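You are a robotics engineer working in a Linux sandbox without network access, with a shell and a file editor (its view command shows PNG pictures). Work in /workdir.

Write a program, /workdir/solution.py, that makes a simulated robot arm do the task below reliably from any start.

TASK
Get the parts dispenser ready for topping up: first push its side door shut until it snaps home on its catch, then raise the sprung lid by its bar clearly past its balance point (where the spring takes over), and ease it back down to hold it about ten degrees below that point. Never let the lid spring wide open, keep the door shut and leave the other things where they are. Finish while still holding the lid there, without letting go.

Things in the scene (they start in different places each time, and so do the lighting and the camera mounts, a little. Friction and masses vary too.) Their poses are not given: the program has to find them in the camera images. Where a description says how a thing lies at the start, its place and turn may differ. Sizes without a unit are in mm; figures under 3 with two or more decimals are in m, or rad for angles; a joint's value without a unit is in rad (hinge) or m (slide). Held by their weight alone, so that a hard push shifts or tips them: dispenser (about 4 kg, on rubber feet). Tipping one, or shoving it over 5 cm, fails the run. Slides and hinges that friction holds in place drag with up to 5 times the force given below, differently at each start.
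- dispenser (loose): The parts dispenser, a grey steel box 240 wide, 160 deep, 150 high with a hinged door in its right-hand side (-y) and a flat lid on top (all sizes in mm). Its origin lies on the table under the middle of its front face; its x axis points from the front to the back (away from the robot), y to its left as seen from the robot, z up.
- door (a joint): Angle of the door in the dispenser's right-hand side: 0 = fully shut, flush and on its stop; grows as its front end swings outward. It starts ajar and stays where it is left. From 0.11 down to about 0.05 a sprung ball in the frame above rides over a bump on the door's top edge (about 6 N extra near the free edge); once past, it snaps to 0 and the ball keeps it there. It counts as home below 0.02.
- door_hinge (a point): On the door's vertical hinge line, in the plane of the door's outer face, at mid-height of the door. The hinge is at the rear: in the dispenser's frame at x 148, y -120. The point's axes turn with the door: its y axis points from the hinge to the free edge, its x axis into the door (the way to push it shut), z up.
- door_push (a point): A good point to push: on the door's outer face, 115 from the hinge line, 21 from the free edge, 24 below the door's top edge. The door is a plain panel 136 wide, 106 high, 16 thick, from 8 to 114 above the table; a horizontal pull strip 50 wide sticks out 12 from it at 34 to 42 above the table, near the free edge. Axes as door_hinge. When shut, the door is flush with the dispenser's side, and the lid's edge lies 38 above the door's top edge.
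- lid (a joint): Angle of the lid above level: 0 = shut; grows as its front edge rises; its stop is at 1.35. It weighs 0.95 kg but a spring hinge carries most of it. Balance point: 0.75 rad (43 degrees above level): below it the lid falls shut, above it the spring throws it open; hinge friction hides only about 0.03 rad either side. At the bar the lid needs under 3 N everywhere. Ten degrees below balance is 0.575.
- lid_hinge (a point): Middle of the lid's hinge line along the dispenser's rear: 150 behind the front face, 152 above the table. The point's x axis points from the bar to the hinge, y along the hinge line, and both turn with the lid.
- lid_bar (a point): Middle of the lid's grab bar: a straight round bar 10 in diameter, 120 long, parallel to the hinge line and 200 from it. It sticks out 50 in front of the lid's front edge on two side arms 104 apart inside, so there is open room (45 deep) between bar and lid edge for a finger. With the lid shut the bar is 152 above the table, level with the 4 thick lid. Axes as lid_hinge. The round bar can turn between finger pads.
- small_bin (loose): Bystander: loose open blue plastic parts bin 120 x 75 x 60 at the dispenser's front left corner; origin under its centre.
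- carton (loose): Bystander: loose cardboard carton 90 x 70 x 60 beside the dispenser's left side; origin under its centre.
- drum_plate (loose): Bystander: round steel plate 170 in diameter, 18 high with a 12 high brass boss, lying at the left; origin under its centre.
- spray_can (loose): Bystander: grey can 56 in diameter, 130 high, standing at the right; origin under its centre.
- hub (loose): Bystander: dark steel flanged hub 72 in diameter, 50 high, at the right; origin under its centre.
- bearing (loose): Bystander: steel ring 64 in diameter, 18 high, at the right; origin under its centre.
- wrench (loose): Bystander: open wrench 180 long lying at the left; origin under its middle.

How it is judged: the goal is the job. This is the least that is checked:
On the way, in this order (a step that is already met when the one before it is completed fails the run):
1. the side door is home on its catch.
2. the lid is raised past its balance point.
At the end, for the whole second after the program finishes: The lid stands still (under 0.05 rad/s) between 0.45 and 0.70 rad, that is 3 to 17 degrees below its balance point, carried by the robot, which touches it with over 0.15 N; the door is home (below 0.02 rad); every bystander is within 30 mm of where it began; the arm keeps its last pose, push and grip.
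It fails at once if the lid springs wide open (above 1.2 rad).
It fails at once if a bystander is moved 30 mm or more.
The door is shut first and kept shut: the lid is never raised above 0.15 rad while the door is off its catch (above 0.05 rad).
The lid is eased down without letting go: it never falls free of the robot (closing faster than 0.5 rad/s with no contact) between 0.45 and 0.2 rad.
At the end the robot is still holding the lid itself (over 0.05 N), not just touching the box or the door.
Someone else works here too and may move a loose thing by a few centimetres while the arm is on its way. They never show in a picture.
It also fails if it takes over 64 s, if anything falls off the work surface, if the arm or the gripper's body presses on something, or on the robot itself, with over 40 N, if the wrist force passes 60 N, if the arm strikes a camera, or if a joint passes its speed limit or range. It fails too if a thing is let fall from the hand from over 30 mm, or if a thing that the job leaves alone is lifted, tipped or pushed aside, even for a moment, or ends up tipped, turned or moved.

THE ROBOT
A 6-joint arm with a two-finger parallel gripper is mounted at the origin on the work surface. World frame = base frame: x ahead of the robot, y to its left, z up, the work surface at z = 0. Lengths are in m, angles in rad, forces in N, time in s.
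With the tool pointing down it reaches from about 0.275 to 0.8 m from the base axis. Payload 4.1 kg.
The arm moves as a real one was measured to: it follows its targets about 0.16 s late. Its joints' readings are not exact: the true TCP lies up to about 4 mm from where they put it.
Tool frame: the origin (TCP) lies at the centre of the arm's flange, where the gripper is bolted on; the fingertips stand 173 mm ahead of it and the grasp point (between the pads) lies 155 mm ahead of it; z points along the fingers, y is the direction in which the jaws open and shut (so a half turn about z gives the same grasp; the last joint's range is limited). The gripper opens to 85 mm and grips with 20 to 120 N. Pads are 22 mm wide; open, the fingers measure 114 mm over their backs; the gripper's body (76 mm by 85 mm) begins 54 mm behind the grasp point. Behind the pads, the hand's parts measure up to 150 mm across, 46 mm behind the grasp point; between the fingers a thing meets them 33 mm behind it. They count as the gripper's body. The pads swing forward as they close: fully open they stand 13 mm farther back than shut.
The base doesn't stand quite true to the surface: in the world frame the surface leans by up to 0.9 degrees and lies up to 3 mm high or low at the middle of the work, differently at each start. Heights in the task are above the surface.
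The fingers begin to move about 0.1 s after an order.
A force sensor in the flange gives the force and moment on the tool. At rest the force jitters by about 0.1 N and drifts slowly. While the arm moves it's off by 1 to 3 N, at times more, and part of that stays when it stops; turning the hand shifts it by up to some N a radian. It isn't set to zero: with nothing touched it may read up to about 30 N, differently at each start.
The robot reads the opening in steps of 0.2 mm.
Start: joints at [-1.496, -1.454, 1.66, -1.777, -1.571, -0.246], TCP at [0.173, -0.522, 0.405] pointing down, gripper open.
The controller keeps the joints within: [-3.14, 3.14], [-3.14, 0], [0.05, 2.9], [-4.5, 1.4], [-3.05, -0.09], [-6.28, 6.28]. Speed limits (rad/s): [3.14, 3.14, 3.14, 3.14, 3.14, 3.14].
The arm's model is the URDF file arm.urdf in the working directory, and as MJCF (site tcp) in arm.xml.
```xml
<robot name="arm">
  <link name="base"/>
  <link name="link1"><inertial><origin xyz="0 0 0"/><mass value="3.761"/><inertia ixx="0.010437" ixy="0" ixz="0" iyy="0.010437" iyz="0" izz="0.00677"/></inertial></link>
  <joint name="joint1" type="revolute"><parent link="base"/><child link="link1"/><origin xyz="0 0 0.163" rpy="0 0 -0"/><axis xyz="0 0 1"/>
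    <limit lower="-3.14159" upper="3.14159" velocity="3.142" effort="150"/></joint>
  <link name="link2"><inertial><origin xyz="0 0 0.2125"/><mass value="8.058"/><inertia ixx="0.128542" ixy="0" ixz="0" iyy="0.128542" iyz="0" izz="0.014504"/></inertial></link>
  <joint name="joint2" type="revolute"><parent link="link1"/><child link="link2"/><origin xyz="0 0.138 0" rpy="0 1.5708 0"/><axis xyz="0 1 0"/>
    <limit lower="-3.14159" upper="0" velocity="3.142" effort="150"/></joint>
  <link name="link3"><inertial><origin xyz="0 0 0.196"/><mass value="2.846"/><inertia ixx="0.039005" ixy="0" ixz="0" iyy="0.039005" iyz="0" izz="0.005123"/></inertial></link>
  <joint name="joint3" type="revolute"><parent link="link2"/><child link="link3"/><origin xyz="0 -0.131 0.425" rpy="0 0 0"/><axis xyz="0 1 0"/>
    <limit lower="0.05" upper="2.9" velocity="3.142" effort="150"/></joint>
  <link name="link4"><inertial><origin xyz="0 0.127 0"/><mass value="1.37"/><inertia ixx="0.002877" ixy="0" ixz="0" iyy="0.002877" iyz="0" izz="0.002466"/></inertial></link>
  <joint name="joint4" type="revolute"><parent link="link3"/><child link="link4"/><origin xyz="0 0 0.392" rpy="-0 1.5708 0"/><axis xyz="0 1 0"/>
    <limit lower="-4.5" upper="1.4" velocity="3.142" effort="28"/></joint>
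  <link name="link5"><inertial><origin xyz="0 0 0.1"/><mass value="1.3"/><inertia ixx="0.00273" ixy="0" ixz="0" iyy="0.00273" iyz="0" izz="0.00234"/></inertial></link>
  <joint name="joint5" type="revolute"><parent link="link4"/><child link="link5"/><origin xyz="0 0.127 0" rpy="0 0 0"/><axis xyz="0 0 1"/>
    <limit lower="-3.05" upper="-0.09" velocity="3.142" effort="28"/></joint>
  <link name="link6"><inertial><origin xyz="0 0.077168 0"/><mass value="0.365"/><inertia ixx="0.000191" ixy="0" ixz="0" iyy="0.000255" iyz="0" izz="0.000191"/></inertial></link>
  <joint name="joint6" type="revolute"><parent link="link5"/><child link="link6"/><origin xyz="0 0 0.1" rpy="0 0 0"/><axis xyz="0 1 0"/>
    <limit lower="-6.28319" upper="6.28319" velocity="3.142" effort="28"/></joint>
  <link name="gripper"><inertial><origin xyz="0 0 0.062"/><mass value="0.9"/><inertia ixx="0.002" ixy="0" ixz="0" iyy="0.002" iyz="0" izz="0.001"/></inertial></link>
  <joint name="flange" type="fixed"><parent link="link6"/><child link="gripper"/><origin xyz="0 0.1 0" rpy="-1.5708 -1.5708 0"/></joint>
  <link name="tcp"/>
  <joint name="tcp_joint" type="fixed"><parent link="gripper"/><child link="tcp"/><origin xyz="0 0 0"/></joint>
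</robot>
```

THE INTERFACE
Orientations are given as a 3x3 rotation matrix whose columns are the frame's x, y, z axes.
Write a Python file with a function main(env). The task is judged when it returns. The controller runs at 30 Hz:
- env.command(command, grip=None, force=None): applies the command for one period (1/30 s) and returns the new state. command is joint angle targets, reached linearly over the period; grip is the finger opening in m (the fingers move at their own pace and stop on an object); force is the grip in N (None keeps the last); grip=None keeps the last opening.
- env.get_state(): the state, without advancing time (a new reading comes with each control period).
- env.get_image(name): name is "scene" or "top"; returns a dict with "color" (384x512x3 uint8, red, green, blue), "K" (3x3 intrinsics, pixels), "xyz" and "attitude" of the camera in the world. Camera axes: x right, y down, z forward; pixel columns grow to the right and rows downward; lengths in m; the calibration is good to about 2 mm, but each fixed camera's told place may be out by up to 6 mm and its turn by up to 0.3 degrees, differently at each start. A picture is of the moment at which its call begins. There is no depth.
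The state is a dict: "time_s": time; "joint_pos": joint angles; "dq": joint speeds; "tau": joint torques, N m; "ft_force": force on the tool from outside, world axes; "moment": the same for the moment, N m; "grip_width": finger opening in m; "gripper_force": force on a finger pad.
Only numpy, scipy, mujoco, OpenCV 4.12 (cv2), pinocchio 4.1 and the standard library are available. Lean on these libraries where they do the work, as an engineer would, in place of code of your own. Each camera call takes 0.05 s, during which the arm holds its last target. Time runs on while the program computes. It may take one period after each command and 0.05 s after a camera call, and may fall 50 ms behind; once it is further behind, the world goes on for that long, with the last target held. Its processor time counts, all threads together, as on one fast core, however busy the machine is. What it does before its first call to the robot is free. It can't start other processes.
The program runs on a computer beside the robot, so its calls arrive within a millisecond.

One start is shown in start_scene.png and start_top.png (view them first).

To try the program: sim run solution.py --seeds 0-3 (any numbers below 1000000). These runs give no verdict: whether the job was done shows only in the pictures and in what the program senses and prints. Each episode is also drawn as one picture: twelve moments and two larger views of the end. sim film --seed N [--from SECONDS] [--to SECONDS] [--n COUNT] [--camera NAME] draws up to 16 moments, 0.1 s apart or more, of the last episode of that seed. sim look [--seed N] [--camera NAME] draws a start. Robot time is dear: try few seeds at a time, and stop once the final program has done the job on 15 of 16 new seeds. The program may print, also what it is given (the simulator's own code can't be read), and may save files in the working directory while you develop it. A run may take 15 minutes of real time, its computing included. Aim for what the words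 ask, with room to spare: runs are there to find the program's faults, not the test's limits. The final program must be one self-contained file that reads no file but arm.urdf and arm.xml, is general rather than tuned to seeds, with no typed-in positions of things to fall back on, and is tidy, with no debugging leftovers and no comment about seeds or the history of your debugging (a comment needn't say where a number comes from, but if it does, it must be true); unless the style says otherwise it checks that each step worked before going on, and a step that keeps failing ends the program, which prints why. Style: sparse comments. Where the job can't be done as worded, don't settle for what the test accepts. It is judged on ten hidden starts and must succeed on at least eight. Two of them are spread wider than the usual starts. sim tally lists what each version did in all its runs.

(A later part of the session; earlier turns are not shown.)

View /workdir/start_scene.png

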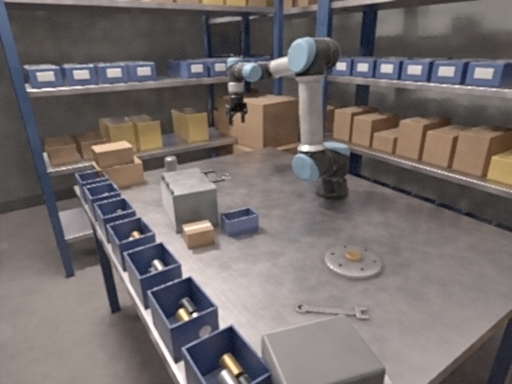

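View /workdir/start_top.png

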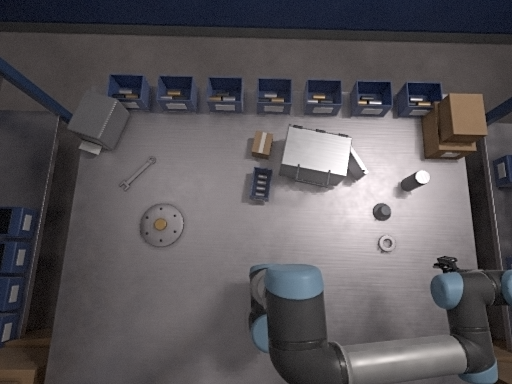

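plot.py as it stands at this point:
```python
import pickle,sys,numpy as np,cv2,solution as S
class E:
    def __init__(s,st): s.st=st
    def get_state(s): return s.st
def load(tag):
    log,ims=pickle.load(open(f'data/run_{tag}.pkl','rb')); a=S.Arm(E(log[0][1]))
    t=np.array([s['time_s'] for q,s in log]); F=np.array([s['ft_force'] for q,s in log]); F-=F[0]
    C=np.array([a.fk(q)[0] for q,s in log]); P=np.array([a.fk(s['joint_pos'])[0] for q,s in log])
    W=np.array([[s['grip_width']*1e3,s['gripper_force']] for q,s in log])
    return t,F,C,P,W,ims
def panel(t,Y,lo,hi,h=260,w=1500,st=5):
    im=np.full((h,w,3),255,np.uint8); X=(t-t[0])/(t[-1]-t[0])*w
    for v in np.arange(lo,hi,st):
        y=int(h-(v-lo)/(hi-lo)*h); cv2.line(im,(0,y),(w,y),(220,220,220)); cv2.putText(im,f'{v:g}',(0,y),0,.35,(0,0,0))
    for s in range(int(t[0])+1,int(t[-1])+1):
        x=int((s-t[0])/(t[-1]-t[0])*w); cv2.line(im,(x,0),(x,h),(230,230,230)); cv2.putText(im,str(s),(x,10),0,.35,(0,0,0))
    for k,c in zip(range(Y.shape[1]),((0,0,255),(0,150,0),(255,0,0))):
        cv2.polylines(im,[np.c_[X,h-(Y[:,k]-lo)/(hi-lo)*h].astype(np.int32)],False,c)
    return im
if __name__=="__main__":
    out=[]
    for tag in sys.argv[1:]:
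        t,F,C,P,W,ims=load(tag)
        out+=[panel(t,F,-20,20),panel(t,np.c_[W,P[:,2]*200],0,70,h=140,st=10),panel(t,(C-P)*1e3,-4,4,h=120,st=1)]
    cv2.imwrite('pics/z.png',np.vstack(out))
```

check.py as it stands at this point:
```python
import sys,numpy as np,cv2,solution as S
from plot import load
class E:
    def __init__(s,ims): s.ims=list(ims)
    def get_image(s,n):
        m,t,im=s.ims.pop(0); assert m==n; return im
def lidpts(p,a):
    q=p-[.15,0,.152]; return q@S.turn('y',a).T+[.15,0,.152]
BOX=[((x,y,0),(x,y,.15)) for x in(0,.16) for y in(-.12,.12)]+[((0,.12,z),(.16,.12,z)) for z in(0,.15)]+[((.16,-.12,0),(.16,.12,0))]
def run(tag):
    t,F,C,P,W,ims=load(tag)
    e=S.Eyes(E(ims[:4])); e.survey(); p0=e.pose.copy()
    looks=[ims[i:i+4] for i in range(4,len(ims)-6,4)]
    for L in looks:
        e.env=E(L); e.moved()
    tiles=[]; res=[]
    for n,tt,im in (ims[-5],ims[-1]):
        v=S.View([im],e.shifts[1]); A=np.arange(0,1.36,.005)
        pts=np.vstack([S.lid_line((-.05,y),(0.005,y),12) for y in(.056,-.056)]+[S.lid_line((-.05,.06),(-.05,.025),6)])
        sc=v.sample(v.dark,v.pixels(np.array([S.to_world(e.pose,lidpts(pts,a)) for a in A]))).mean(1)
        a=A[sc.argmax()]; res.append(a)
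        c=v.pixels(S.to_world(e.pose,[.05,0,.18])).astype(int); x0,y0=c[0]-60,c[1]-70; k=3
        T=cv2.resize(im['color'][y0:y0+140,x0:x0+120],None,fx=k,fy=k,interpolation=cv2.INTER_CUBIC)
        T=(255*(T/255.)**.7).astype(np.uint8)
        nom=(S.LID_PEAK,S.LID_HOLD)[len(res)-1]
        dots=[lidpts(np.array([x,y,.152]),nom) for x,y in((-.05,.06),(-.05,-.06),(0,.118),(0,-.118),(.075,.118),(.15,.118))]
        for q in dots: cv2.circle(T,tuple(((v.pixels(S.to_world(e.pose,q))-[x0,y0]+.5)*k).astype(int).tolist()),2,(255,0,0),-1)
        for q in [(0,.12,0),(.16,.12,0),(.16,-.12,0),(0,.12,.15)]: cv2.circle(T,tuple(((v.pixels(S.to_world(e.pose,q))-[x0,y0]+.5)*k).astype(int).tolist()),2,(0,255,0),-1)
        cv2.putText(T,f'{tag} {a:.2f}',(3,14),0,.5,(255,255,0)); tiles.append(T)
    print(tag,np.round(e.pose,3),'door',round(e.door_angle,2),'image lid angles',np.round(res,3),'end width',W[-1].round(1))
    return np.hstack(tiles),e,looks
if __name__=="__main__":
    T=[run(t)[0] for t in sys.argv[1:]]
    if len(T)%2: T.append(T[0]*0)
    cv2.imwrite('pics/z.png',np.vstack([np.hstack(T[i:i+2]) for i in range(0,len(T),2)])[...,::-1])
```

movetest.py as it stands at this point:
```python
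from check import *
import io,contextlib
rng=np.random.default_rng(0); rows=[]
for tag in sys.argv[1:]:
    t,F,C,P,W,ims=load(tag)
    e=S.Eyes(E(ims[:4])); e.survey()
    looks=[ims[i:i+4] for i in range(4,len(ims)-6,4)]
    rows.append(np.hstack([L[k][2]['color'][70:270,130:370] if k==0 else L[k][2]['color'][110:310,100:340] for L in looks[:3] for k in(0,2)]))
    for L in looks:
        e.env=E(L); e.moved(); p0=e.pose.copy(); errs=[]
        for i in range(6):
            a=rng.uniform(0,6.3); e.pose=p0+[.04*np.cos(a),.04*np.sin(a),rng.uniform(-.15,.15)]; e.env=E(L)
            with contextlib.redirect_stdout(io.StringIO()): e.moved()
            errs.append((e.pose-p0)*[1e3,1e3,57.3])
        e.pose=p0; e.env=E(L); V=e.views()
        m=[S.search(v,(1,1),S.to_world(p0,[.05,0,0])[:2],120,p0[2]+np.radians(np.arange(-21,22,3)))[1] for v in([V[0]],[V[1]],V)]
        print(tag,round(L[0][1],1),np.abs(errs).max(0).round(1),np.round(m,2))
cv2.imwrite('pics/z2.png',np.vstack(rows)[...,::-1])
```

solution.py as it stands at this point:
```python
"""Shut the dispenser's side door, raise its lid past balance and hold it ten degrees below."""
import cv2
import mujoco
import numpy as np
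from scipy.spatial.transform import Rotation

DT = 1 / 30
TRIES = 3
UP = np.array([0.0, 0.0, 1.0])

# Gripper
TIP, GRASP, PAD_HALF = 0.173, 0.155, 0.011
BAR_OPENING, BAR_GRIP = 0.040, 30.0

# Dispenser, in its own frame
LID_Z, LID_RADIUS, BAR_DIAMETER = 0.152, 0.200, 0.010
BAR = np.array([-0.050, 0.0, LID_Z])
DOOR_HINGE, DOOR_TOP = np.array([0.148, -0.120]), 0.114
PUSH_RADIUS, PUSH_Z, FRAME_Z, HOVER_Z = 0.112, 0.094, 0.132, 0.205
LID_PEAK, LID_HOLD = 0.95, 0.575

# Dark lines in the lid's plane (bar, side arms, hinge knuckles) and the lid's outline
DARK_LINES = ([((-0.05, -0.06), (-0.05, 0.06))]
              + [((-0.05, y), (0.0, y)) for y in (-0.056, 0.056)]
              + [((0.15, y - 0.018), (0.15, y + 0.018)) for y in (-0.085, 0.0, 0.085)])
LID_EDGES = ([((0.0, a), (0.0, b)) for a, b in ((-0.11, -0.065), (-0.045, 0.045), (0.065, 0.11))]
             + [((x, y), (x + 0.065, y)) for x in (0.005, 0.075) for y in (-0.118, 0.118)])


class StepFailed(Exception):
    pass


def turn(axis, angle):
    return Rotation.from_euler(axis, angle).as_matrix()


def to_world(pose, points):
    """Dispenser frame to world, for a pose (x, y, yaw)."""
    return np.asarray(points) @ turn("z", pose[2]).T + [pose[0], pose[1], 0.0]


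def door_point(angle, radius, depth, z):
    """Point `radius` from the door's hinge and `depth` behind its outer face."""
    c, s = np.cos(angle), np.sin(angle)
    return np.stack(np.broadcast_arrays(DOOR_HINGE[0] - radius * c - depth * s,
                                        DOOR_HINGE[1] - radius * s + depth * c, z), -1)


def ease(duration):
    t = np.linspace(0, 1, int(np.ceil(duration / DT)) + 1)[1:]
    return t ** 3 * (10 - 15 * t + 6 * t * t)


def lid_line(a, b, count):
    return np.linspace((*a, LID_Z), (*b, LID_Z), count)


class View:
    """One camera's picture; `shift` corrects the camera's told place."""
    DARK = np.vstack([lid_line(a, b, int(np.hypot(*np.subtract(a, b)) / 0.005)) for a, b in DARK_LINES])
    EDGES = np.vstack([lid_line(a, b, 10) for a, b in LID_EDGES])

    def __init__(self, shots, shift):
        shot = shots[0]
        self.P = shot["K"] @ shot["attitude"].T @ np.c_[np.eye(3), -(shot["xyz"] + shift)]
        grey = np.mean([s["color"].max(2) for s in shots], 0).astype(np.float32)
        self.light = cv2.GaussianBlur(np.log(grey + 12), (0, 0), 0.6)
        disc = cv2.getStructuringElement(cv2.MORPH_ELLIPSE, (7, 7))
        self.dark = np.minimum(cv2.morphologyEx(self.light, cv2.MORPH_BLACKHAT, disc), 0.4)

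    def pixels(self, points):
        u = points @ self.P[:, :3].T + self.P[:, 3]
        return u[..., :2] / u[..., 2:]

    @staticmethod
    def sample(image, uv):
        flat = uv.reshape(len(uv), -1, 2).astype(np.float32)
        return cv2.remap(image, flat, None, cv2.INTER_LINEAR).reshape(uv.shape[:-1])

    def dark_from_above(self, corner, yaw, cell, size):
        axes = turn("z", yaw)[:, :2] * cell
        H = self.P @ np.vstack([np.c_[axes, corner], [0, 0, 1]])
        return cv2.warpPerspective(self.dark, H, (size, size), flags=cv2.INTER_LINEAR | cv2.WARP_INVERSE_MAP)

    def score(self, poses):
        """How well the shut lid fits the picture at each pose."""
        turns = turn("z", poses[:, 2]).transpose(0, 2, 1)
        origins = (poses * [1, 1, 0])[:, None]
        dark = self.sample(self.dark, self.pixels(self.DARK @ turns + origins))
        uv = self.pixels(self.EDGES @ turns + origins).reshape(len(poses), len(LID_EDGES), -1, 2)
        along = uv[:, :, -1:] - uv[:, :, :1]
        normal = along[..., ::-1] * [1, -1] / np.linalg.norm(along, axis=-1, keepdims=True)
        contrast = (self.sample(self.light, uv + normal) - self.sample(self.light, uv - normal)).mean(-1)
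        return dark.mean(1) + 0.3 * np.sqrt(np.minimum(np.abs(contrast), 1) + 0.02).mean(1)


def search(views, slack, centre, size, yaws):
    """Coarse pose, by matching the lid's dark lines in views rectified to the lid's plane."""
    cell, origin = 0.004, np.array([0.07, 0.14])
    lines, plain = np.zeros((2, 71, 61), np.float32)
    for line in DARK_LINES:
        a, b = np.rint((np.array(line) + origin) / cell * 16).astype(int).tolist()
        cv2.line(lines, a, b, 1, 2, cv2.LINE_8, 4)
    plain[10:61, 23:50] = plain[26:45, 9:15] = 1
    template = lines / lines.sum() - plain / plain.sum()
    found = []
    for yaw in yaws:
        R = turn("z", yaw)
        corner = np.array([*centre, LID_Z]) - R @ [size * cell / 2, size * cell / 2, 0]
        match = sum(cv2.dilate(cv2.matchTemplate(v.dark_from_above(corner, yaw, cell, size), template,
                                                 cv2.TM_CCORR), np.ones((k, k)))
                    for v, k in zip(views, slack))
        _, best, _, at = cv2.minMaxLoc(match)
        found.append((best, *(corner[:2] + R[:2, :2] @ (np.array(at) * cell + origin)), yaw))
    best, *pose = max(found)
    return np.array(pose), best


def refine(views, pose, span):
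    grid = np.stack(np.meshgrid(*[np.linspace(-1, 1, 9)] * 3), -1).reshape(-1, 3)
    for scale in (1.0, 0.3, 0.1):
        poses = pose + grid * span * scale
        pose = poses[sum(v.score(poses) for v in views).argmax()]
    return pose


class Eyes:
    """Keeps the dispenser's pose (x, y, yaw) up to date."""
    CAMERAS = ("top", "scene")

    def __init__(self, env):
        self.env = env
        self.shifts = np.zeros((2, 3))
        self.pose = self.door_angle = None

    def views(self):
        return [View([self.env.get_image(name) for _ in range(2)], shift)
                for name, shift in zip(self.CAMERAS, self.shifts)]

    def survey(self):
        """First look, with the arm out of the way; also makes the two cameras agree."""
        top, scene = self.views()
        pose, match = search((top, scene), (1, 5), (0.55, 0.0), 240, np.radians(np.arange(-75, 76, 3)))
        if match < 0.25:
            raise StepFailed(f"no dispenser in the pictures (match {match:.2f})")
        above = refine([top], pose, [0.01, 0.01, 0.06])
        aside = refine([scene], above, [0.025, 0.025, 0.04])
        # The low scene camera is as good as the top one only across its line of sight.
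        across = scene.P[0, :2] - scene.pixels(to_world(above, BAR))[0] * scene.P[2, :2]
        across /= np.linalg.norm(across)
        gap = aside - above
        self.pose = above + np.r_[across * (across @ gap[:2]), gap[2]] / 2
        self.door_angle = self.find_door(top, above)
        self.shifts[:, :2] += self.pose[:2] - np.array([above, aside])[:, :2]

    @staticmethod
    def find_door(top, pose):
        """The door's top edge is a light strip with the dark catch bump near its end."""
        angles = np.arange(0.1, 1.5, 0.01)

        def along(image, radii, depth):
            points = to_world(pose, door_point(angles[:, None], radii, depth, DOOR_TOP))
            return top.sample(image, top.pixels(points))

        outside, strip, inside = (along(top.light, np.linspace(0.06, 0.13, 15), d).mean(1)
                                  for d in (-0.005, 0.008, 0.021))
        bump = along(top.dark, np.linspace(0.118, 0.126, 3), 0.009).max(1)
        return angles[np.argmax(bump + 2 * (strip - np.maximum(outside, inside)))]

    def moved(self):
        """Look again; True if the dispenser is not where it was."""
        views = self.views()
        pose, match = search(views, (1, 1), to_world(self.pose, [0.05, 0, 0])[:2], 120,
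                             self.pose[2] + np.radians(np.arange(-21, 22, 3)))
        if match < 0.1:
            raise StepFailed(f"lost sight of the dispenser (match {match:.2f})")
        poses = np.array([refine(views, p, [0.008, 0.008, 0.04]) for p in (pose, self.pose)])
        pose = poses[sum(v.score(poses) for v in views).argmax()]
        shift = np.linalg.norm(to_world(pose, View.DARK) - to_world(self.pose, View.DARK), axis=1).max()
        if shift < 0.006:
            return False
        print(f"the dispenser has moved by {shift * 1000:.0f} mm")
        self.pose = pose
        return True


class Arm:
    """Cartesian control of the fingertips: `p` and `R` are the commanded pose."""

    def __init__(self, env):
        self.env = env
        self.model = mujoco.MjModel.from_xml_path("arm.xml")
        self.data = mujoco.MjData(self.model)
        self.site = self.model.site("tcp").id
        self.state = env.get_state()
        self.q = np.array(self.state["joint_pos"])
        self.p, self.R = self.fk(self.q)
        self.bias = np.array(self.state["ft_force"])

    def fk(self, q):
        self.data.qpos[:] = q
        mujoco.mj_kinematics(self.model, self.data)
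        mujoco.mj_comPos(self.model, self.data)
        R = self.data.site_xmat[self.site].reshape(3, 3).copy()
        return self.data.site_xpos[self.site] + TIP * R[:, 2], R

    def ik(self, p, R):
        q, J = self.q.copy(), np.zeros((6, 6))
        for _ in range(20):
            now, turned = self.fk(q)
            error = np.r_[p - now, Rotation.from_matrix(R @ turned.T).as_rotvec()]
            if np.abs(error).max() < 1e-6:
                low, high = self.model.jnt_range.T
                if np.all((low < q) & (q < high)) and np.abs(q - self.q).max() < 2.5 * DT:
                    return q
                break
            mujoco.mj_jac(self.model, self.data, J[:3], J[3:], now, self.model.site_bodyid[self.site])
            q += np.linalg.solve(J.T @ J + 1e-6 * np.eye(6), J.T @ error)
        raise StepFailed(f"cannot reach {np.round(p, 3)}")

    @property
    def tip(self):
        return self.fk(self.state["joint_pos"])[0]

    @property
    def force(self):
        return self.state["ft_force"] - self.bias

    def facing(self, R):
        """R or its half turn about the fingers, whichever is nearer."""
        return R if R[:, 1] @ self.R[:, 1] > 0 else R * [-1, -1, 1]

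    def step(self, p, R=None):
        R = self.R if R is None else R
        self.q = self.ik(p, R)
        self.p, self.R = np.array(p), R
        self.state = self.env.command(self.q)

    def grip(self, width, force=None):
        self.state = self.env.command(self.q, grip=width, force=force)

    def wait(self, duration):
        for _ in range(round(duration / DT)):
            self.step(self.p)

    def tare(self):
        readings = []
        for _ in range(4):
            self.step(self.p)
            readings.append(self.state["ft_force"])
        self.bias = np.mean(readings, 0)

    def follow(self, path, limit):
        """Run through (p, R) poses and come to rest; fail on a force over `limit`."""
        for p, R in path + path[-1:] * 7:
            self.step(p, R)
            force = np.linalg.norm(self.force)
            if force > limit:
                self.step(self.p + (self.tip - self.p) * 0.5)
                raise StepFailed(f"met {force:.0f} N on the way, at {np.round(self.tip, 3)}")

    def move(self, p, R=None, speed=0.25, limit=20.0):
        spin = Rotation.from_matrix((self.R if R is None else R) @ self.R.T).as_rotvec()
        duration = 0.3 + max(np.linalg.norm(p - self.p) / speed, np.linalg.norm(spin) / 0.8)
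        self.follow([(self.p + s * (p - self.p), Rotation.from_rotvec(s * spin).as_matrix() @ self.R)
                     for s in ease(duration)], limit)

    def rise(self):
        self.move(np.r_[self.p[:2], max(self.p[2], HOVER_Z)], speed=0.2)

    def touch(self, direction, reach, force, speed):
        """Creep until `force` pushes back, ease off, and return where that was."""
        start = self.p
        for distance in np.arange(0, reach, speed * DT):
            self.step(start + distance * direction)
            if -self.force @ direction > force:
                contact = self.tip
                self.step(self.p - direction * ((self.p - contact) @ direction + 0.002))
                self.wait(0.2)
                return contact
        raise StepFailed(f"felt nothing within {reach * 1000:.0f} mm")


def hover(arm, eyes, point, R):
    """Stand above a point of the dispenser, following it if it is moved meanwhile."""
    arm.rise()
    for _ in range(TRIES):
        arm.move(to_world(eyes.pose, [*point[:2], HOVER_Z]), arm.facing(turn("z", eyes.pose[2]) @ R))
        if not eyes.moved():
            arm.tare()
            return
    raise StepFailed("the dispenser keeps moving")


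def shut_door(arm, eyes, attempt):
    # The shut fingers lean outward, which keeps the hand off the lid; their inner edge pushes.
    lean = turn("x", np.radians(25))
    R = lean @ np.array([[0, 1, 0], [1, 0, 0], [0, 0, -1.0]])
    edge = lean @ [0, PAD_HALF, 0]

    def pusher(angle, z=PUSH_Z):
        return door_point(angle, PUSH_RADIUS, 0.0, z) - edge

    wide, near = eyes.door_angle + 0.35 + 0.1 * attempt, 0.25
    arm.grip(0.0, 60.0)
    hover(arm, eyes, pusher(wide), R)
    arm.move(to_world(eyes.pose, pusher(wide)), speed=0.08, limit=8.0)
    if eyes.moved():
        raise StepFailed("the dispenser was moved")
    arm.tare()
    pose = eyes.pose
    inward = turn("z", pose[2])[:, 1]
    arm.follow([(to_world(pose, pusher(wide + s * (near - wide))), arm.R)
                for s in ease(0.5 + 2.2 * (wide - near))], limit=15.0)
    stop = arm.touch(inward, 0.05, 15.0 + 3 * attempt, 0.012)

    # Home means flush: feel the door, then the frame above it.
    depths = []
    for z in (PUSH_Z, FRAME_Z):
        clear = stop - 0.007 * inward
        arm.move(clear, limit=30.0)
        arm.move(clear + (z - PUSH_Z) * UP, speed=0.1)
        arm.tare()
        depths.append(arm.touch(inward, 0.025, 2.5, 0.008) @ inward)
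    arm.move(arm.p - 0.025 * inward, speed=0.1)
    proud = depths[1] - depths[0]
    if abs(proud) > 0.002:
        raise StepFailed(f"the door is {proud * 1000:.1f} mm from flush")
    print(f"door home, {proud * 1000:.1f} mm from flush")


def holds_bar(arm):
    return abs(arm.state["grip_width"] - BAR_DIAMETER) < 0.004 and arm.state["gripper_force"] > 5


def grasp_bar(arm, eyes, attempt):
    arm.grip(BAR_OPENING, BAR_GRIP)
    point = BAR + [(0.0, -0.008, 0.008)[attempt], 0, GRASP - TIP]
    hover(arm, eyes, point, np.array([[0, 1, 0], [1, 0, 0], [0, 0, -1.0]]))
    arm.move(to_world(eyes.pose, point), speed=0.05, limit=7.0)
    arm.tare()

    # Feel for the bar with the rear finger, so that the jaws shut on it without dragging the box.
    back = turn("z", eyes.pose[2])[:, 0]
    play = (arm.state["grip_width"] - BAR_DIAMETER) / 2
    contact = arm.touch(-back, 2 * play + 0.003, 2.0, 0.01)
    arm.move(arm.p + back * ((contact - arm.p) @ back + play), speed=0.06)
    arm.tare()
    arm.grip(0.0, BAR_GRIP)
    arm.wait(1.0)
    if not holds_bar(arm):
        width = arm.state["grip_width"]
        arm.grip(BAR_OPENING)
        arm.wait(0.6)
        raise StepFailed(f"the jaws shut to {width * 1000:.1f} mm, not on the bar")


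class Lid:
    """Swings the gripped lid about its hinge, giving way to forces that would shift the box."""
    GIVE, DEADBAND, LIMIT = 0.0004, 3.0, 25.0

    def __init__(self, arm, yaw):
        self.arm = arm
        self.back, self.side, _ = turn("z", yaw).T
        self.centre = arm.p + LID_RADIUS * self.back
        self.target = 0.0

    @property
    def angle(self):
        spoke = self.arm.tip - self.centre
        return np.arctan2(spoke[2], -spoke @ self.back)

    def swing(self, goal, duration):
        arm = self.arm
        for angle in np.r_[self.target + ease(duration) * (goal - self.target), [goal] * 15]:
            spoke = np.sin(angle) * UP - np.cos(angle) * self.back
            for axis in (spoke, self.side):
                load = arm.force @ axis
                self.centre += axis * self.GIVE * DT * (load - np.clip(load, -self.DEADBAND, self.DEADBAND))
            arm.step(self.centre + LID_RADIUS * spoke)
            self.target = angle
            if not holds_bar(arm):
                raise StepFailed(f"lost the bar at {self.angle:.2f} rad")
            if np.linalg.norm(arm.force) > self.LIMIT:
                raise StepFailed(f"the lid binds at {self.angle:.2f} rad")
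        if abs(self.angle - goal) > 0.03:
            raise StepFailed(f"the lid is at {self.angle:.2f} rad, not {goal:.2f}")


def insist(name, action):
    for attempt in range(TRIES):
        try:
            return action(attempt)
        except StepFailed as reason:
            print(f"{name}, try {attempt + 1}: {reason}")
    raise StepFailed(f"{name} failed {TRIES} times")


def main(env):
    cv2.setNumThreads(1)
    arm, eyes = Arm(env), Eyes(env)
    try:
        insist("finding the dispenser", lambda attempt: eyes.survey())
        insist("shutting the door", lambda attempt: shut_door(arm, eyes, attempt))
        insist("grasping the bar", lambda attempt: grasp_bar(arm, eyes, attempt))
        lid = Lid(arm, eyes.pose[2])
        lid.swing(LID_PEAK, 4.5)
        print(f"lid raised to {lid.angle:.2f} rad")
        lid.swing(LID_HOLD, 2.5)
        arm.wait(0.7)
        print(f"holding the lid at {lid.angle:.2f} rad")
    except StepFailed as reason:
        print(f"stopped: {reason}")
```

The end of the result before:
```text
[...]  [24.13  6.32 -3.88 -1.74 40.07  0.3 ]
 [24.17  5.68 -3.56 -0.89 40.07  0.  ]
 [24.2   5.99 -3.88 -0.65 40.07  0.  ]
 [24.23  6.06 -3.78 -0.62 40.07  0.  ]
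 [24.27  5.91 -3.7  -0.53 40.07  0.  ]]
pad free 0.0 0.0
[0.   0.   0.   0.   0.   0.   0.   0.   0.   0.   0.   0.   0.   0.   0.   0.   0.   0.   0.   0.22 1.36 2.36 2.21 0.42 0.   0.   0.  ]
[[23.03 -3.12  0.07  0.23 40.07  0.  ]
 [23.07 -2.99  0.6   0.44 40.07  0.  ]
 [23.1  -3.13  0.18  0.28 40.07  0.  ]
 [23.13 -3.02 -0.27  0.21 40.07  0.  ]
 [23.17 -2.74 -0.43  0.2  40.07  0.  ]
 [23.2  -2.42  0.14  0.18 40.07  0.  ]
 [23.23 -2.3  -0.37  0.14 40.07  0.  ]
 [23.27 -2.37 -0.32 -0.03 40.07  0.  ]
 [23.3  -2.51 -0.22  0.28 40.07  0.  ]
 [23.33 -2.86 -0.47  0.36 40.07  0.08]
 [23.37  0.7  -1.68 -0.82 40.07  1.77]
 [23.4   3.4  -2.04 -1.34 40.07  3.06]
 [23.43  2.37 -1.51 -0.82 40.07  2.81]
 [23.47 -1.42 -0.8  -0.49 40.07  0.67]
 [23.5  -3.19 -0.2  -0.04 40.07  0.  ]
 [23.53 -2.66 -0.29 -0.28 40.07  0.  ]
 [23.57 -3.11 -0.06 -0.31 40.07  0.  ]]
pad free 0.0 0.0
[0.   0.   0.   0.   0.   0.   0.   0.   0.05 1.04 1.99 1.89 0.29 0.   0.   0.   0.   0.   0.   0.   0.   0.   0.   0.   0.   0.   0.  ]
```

```bash
cd /workdir; python3 - <<'E'
s=open('solution.py').read()
def rep(a,b):
    global s
    assert s.count(a)==1,a
    s=s.replace(a,b)
def between(a,b,new):
    global s
    i=s.index(a); j=s.index(b,i) if b else len(s); s=s[:i]+new+s[j:]
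rep("TIP, GRASP, PAD_HALF = 0.173, 0.155, 0.011","TIP, PAD_HALF, BAR_DEPTH = 0.173, 0.011, 0.022\nDOWN = np.array([[0.0, 1, 0], [1, 0, 0], [0, 0, -1]])")
rep("LID_PEAK, LID_HOLD =","LOOKOUT = np.array([0.03, -0.23, HOVER_Z])\nLID_PEAK, LID_HOLD =")
between("    def moved(self):","class Arm:",'''    def track(self):
        """Best pose near the known one, and how well it matches."""
        views = self.views()
        pose, match = search(views, (1, 1), to_world(self.pose, [0.05, 0, 0])[:2], 120,
                             self.pose[2] + np.radians(np.arange(-21, 22, 3)))
        poses = np.array([refine(views, p, [0.008, 0.008, 0.04]) for p in (pose, self.pose)])
        return poses[sum(v.score(poses) for v in views).argmax()], match

    def distance(self, pose):
        return np.linalg.norm(to_world(pose, View.DARK) - to_world(self.pose, View.DARK), axis=1).max()

    def moved(self):
        return self.distance(self.track()[0]) > 0.006

    def update(self):
        pose, match = self.track()
        if match < 0.2:
            raise StepFailed(f"cannot see the shut lid (match {match:.2f})")
        if self.distance(pose) > 0.006:
            print(f"the dispenser has moved by {self.distance(pose) * 1000:.0f} mm")
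            self.pose = pose


''')
between("    def touch(self","def shut_door",'''    def creep(self, direction, reach, speed, force, pad_force=np.inf):
        """Advance until the wrist or a pad feels the given force, ease off, and return where that was."""
        start = self.p
        for distance in np.arange(0, reach, speed * DT):
            self.step(start + distance * direction)
            if -self.force @ direction > force or self.state["gripper_force"] > pad_force:
                contact = self.tip
                self.step(self.p - direction * ((self.p - contact) @ direction + 0.002))
                self.wait(0.2)
                return contact
        raise StepFailed(f"felt nothing within {reach * 1000:.0f} mm")

    def touch(self, direction, reach):
        self.tare()
        return self.creep(direction, reach, 0.01, force=6.0, pad_force=0.8)


def hover(arm, eyes, point, R):
    """Stand above a point of the dispenser, following it if it was moved meanwhile."""
    def go():
        arm.move(to_world(eyes.pose, [*point[:2], HOVER_Z]), arm.facing(turn("z", eyes.pose[2]) @ R), limit=25.0)

    arm.rise()
    go()
    if eyes.moved():
        # The arm may be hiding the lid, so step aside before trusting a new pose.
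        arm.move(to_world(eyes.pose, LOOKOUT), limit=25.0)
        eyes.update()
        go()
    arm.tare()


''')
rep("R = lean @ np.array([[0, 1, 0], [1, 0, 0], [0, 0, -1.0]])\n    edge","edge")
rep("hover(arm, eyes, pusher(wide), R)","hover(arm, eyes, pusher(wide), lean @ DOWN)")
rep("stop = arm.touch(inward, 0.05, 15.0 + 3 * attempt, 0.012)","stop = arm.creep(inward, 0.05, 0.012, force=16.0 + 3 * attempt)")
between("    depths = []","    proud =",'''    clear = stop - 0.007 * inward
    arm.move(clear, limit=30.0)
    door = arm.touch(inward, 0.025)
    arm.move(clear)
    arm.move(clear + (FRAME_Z - PUSH_Z) * UP, speed=0.1)
    frame = arm.touch(inward, 0.025)
    arm.move(arm.p - 0.025 * inward, speed=0.1)
''')
rep("proud = depths[1] - depths[0]","proud = (frame - door) @ inward")
between("def holds_bar(arm):","def insist",'''class Lid:
    """Grips the bar and swings the lid, giving way to forces that would shift the box."""
    GIVE, DEADBAND, LIMIT = 0.0005, 3.0, 25.0

    def __init__(self, arm, eyes):
        self.arm, self.eyes = arm, eyes
        self.back = self.side = self.centre = self.target = None

    @property
    def held(self):
        state = self.arm.state
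        return abs(state["grip_width"] - BAR_DIAMETER) < 0.004 and state["gripper_force"] > BAR_GRIP / 2

    @property
    def angle(self):
        spoke = self.arm.tip - self.centre
        return np.arctan2(spoke[2], -spoke @ self.back)

    def grasp(self, attempt):
        arm, eyes = self.arm, self.eyes
        arm.grip(BAR_OPENING, BAR_GRIP)
        arm.wait(0.4)
        point = BAR + [(0.0, -0.008, 0.008)[attempt], 0, -BAR_DEPTH]
        hover(arm, eyes, point, DOWN)
        arm.move(to_world(eyes.pose, point), speed=0.05, limit=8.0)

        # Feel for the bar with the rear finger, so that the jaws shut on it without dragging the box.
        self.back, self.side, _ = turn("z", eyes.pose[2]).T
        play = (arm.state["grip_width"] - BAR_DIAMETER) / 2
        contact = arm.touch(-self.back, 2 * play + 0.003)
        arm.move(arm.p + self.back * ((contact - arm.p) @ self.back + play), speed=0.06)
        arm.tare()
        arm.grip(0.0, BAR_GRIP)
        arm.wait(0.7)
        if not self.held:
            raise StepFailed(f"the jaws shut to {arm.state['grip_width'] * 1000:.1f} mm, not on the bar")
        self.centre, self.target = arm.p + LID_RADIUS * self.back, 0.0

    def steer(self, angle):
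        spoke = np.sin(angle) * UP - np.cos(angle) * self.back
        for axis in (spoke, self.side):
            load = self.arm.force @ axis
            self.centre += axis * self.GIVE * DT * (load - np.clip(load, -self.DEADBAND, self.DEADBAND))
        self.arm.step(self.centre + LID_RADIUS * spoke)
        self.target = angle
        if not self.held:
            raise StepFailed(f"lost the bar at {self.angle:.2f} rad")

    def settle(self):
        for _ in range(15):
            self.steer(self.target)

    def swing(self, goal, duration):
        for angle in self.target + ease(duration) * (goal - self.target):
            self.steer(angle)
            if np.linalg.norm(self.arm.force) > self.LIMIT:
                self.settle()
                raise StepFailed(f"the lid binds at {self.angle:.2f} rad")
        self.settle()
        if abs(self.angle - goal) > 0.03:
            raise StepFailed(f"the lid is at {self.angle:.2f} rad, not {goal:.2f}")

    def raise_and_hold(self, attempt):
        if not self.held:
            self.grasp(attempt)
        self.swing(LID_PEAK, 4.5)
        print(f"lid raised to {self.angle:.2f} rad")
        self.swing(LID_HOLD, 2.5)
        self.arm.wait(0.7)
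        if not self.held:
            raise StepFailed("lost the bar while holding it")
        print(f"holding the lid at {self.angle:.2f} rad")


''')
between('        insist("grasping the bar"',"    except StepFailed as reason:\n        print(f\"stopped",'        insist("working the lid", Lid(arm, eyes).raise_and_hold)\n')
open('solution.py','w').write(s)
E
sed -i 's/e.env=E(L); e.moved()$/e.env=E(L); pp,m=e.track(); print("   look",round(L[0][1],1),"match",round(m,2),"dist",round(e.distance(pp)*1e3,1)); e.pose=pp if e.distance(pp)>.006 and m>.2 else e.pose/' check.py
cat >> check.py <<'E'
E
cat solution.py devtail.py > dev.py; sim run dev.py --seeds 2,5,8,10,11,14 | tee out.txt
```

```text
seed 2: ran (35.76 s, 0.36 s of it while the program computed)
  peaks (forces smoothed over 0.04 s; joint_speed as a share of its limit): {'wrist_N': 17.14, 'joint_speed': 0.31}
  printed:
    door home, -0.4 mm from flush
    lid raised to 0.95 rad
    holding the lid at 0.58 rad
    log 4936
seed 5: ran (36.11 s, 0.41 s of it while the program computed)
  peaks (forces smoothed over 0.04 s; joint_speed as a share of its limit): {'wrist_N': 21.22, 'joint_speed': 0.31}
  printed:
    door home, -0.4 mm from flush
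    lid raised to 0.95 rad
    holding the lid at 0.58 rad
    log 7100
seed 8: ran (37.35 s, 0.42 s of it while the program computed)
  peaks (forces smoothed over 0.04 s; joint_speed as a share of its limit): {'wrist_N': 16.62, 'joint_speed': 0.29}
  printed:
    door home, 0.0 mm from flush
    lid raised to 0.95 rad
    holding the lid at 0.58 rad
    log 5238
seed 10: ran (41.38 s, 0.78 s of it while the program computed)
  peaks (forces smoothed over 0.04 s; joint_speed as a share of its limit): {'wrist_N': 14.3, 'joint_speed': 0.28}
  printed:
    shutting the door, try 1: felt nothing within 50 mm
    the dispenser has moved by 23 mm
    shutting the door, try 2: felt nothing within 50 mm
    the dispenser has moved by 23 mm
    shutting the door, try 3: felt nothing within 50 mm
    stopped: shutting the door failed 3 times
    log 6434
seed 11: ran (35.13 s, 0.36 s of it while the program computed)
  peaks (forces smoothed over 0.04 s; joint_speed as a share of its limit): {'wrist_N': 19.36, 'joint_speed': 0.44}
  printed:
    door home, -0.0 mm from flush
    lid raised to 0.95 rad
    holding the lid at 0.58 rad
    log 6462
seed 14: ran (34.96 s, 0.36 s of it while the program computed)
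  peaks (forces smoothed over 0.04 s; joint_speed as a share of its limit): {'wrist_N': 17.41, 'joint_speed': 0.32}
  printed:
    door home, 0.3 mm from flush
    lid raised to 0.95 rad
    holding the lid at 0.58 rad
    log 9364
seed 2 drawn, picture: /workdir/pics/film_24_2.png
seed 5 drawn, picture: /workdir/pics/film_24_5.png
seed 8 drawn, picture: /workdir/pics/film_24_8.png
seed 10 drawn, picture: /workdir/pics/film_24_10.png
seed 11 drawn, picture: /workdir/pics/film_24_11.png
seed 14 drawn, picture: /workdir/pics/film_24_14.png
6 run
```

```bash
cd /workdir; cat > doorplot.py <<'E'
from check import *
from plot import panel
out=[]
for tag in sys.argv[1:]:
    t,F,C,P,W,ims=load(tag); e=S.Eyes(E(ims[:4])); e.survey()
    for k in (4,8,12):
        if ims[k][1]<12 and k+4<len(ims):
            e.env=E(ims[k:k+4]); pp,m=e.track()
            if e.distance(pp)>.006: e.pose=pp
    R=S.turn('z',e.pose[2]); Pl=(P-[*e.pose[:2],0])@R; 
    i0=np.argmax(P[:,2]<.092)+25; j=i0+np.argmax(Pl[i0:,1]>-.175); m=slice(j,j+int(30*5.5))
    Fl=(F-F[i0-4:i0].mean(0))@R
    im=panel(t[m],np.c_[-Fl[m,1],-Fl[m,0],W[m,1]*2],-5,25,h=300,w=500)
    im2=panel(t[m],np.c_[(Pl[m,1]+.13)*1e3],-30,30,h=150,w=500,st=10)
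    cv2.putText(im,tag,(400,30),0,.6,(0,0,0)); out.append(np.vstack([im,im2]))
while len(out)%3: out.append(out[0]*0)
cv2.imwrite('pics/z2.png',np.vstack([np.hstack(out[i:i+3]) for i in range(0,len(out),3)]))
E
python3 doorplot.py 4628 2294 4936 7100 5238 6434 6462 9364;  python3 check.py 4936 7100 5238 6462 9364
```

View /workdir/pics/z2.png

View /workdir/pics/z.png

```text
   look 3.7 match 0.5 dist 0.4
   look 6.1 match 0.51 dist 0.6
   look 19.3 match 0.29 dist 2.5
4936 [ 0.586  0.056 -0.221] door 0.6 image lid angles [0.93  0.555] end width [ 8.9 29.3]
   look 4.2 match 0.54 dist 0.4
   look 6.6 match 0.53 dist 0.4
   look 19.6 match 0.33 dist 1.8
7100 [ 0.598  0.188 -0.19 ] door 0.35 image lid angles [0.95  0.575] end width [ 8.9 29.3]
   look 4.4 match 0.64 dist 0.6
   look 6.8 match 0.63 dist 2.3
   look 20.9 match 0.44 dist 2.0
5238 [0.564 0.155 0.32 ] door 0.73 image lid angles [0.925 0.565] end width [ 8.9 29.3]
   look 3.1 match 0.51 dist 2.2
   look 5.5 match 0.48 dist 1.4
   look 18.7 match 0.34 dist 1.0
6462 [ 0.535 -0.047 -0.645] door 0.4 image lid angles [0.9   0.535] end width [ 8.7 29.3]
   look 3.3 match 0.36 dist 0.6
   look 5.7 match 0.37 dist 0.4
   look 19.0 match 0.3 dist 2.0
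9364 [ 0.522 -0.049 -0.235] door 0.61 image lid angles [0.905 0.545] end width [ 8.9 29.3]
```

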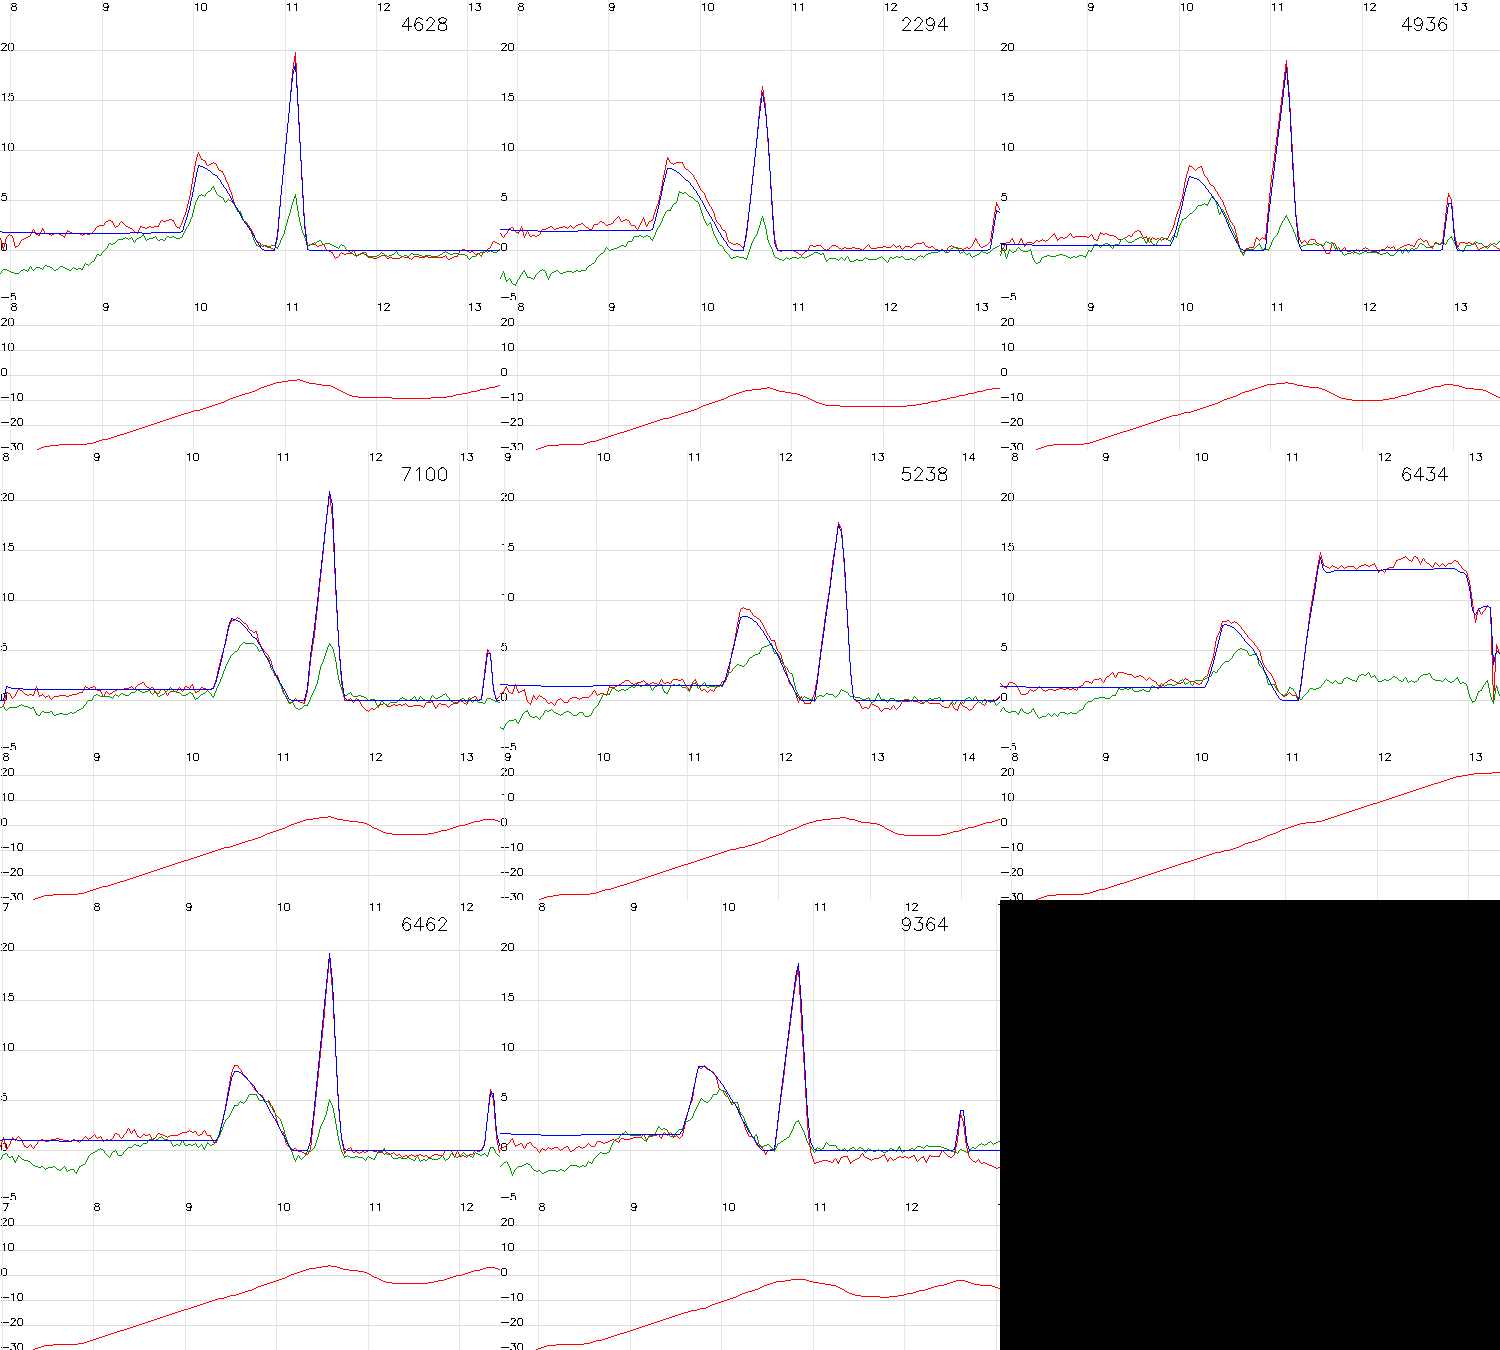

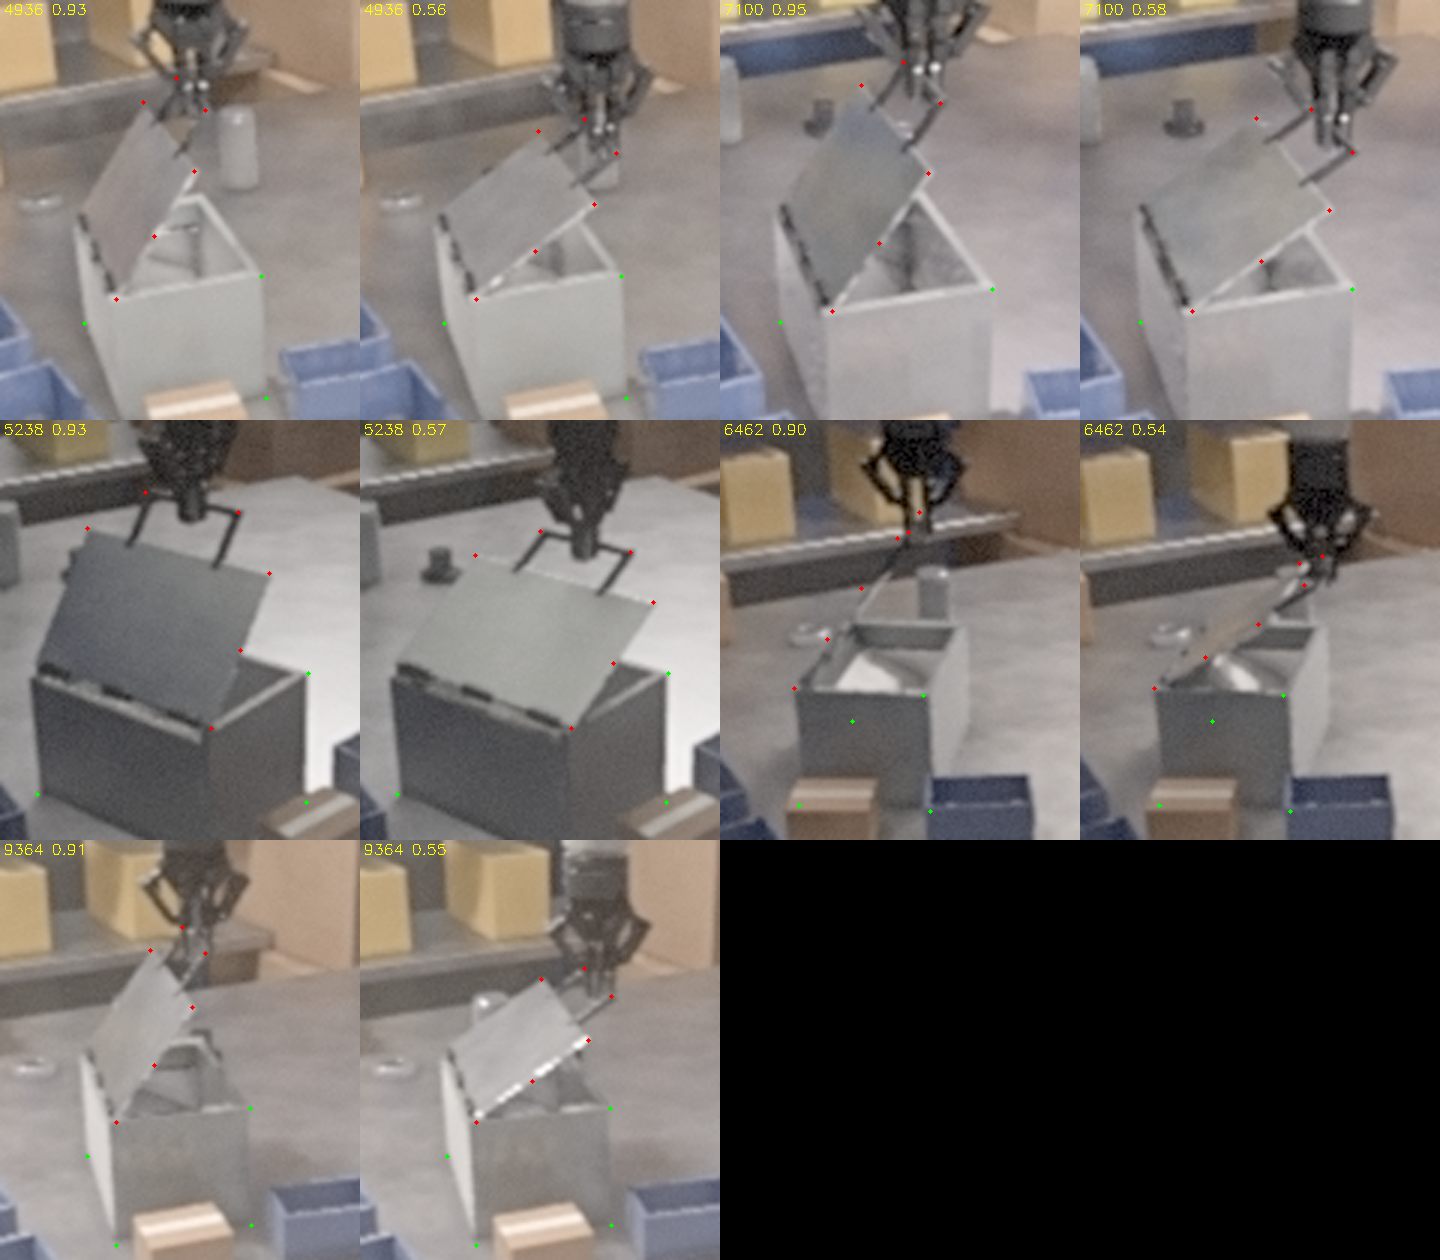

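```bash
cd /workdir; cat > lidplot.py <<'E'
from check import *
from plot import panel
out=[]
for tag in sys.argv[1:]:
    t,F,C,P,W,ims=load(tag); e=S.Eyes(E(ims[:4])); e.survey()
    R=S.turn('z',e.pose[2]); g=np.where(W[:,0]>30)[0][-1]-4; m=slice(g-100,None)
    Fl=(F-F[g-4:g].mean(0))@R
    im=panel(t[m],Fl[m],-15,15,h=240,w=500)
    cv2.putText(im,tag,(400,30),0,.6,(0,0,0)); out.append(im)
    d0=np.where(np.abs(P[:g,2]-P[g,2])>.0008)[0][-1]+8
    print(tag,'bar x offset mm',round(((P[g]-P[d0])@R)[0]*1e3,1),'max horiz',np.linalg.norm(Fl[g:,:2],axis=1).max().round(1),'end drift mm',(np.linalg.norm(P[-1]-P[-10])*1e3).round(3))
while len(out)%3: out.append(out[0]*0)
cv2.imwrite('pics/z2.png',np.vstack([np.hstack(out[i:i+3]) for i in range(0,len(out),3)]))
E
python3 lidplot.py 4936 7100 5238 6462 9364
```

View /workdir/pics/z2.png

```text
4936 bar x offset mm -0.4 max horiz 10.4 end drift mm 0.008
7100 bar x offset mm -0.3 max horiz 10.1 end drift mm 0.013
5238 bar x offset mm 0.0 max horiz 8.6 end drift mm 0.005
6462 bar x offset mm -0.0 max horiz 10.0 end drift mm 0.003
9364 bar x offset mm 4.7 max horiz 9.9 end drift mm 0.006
```

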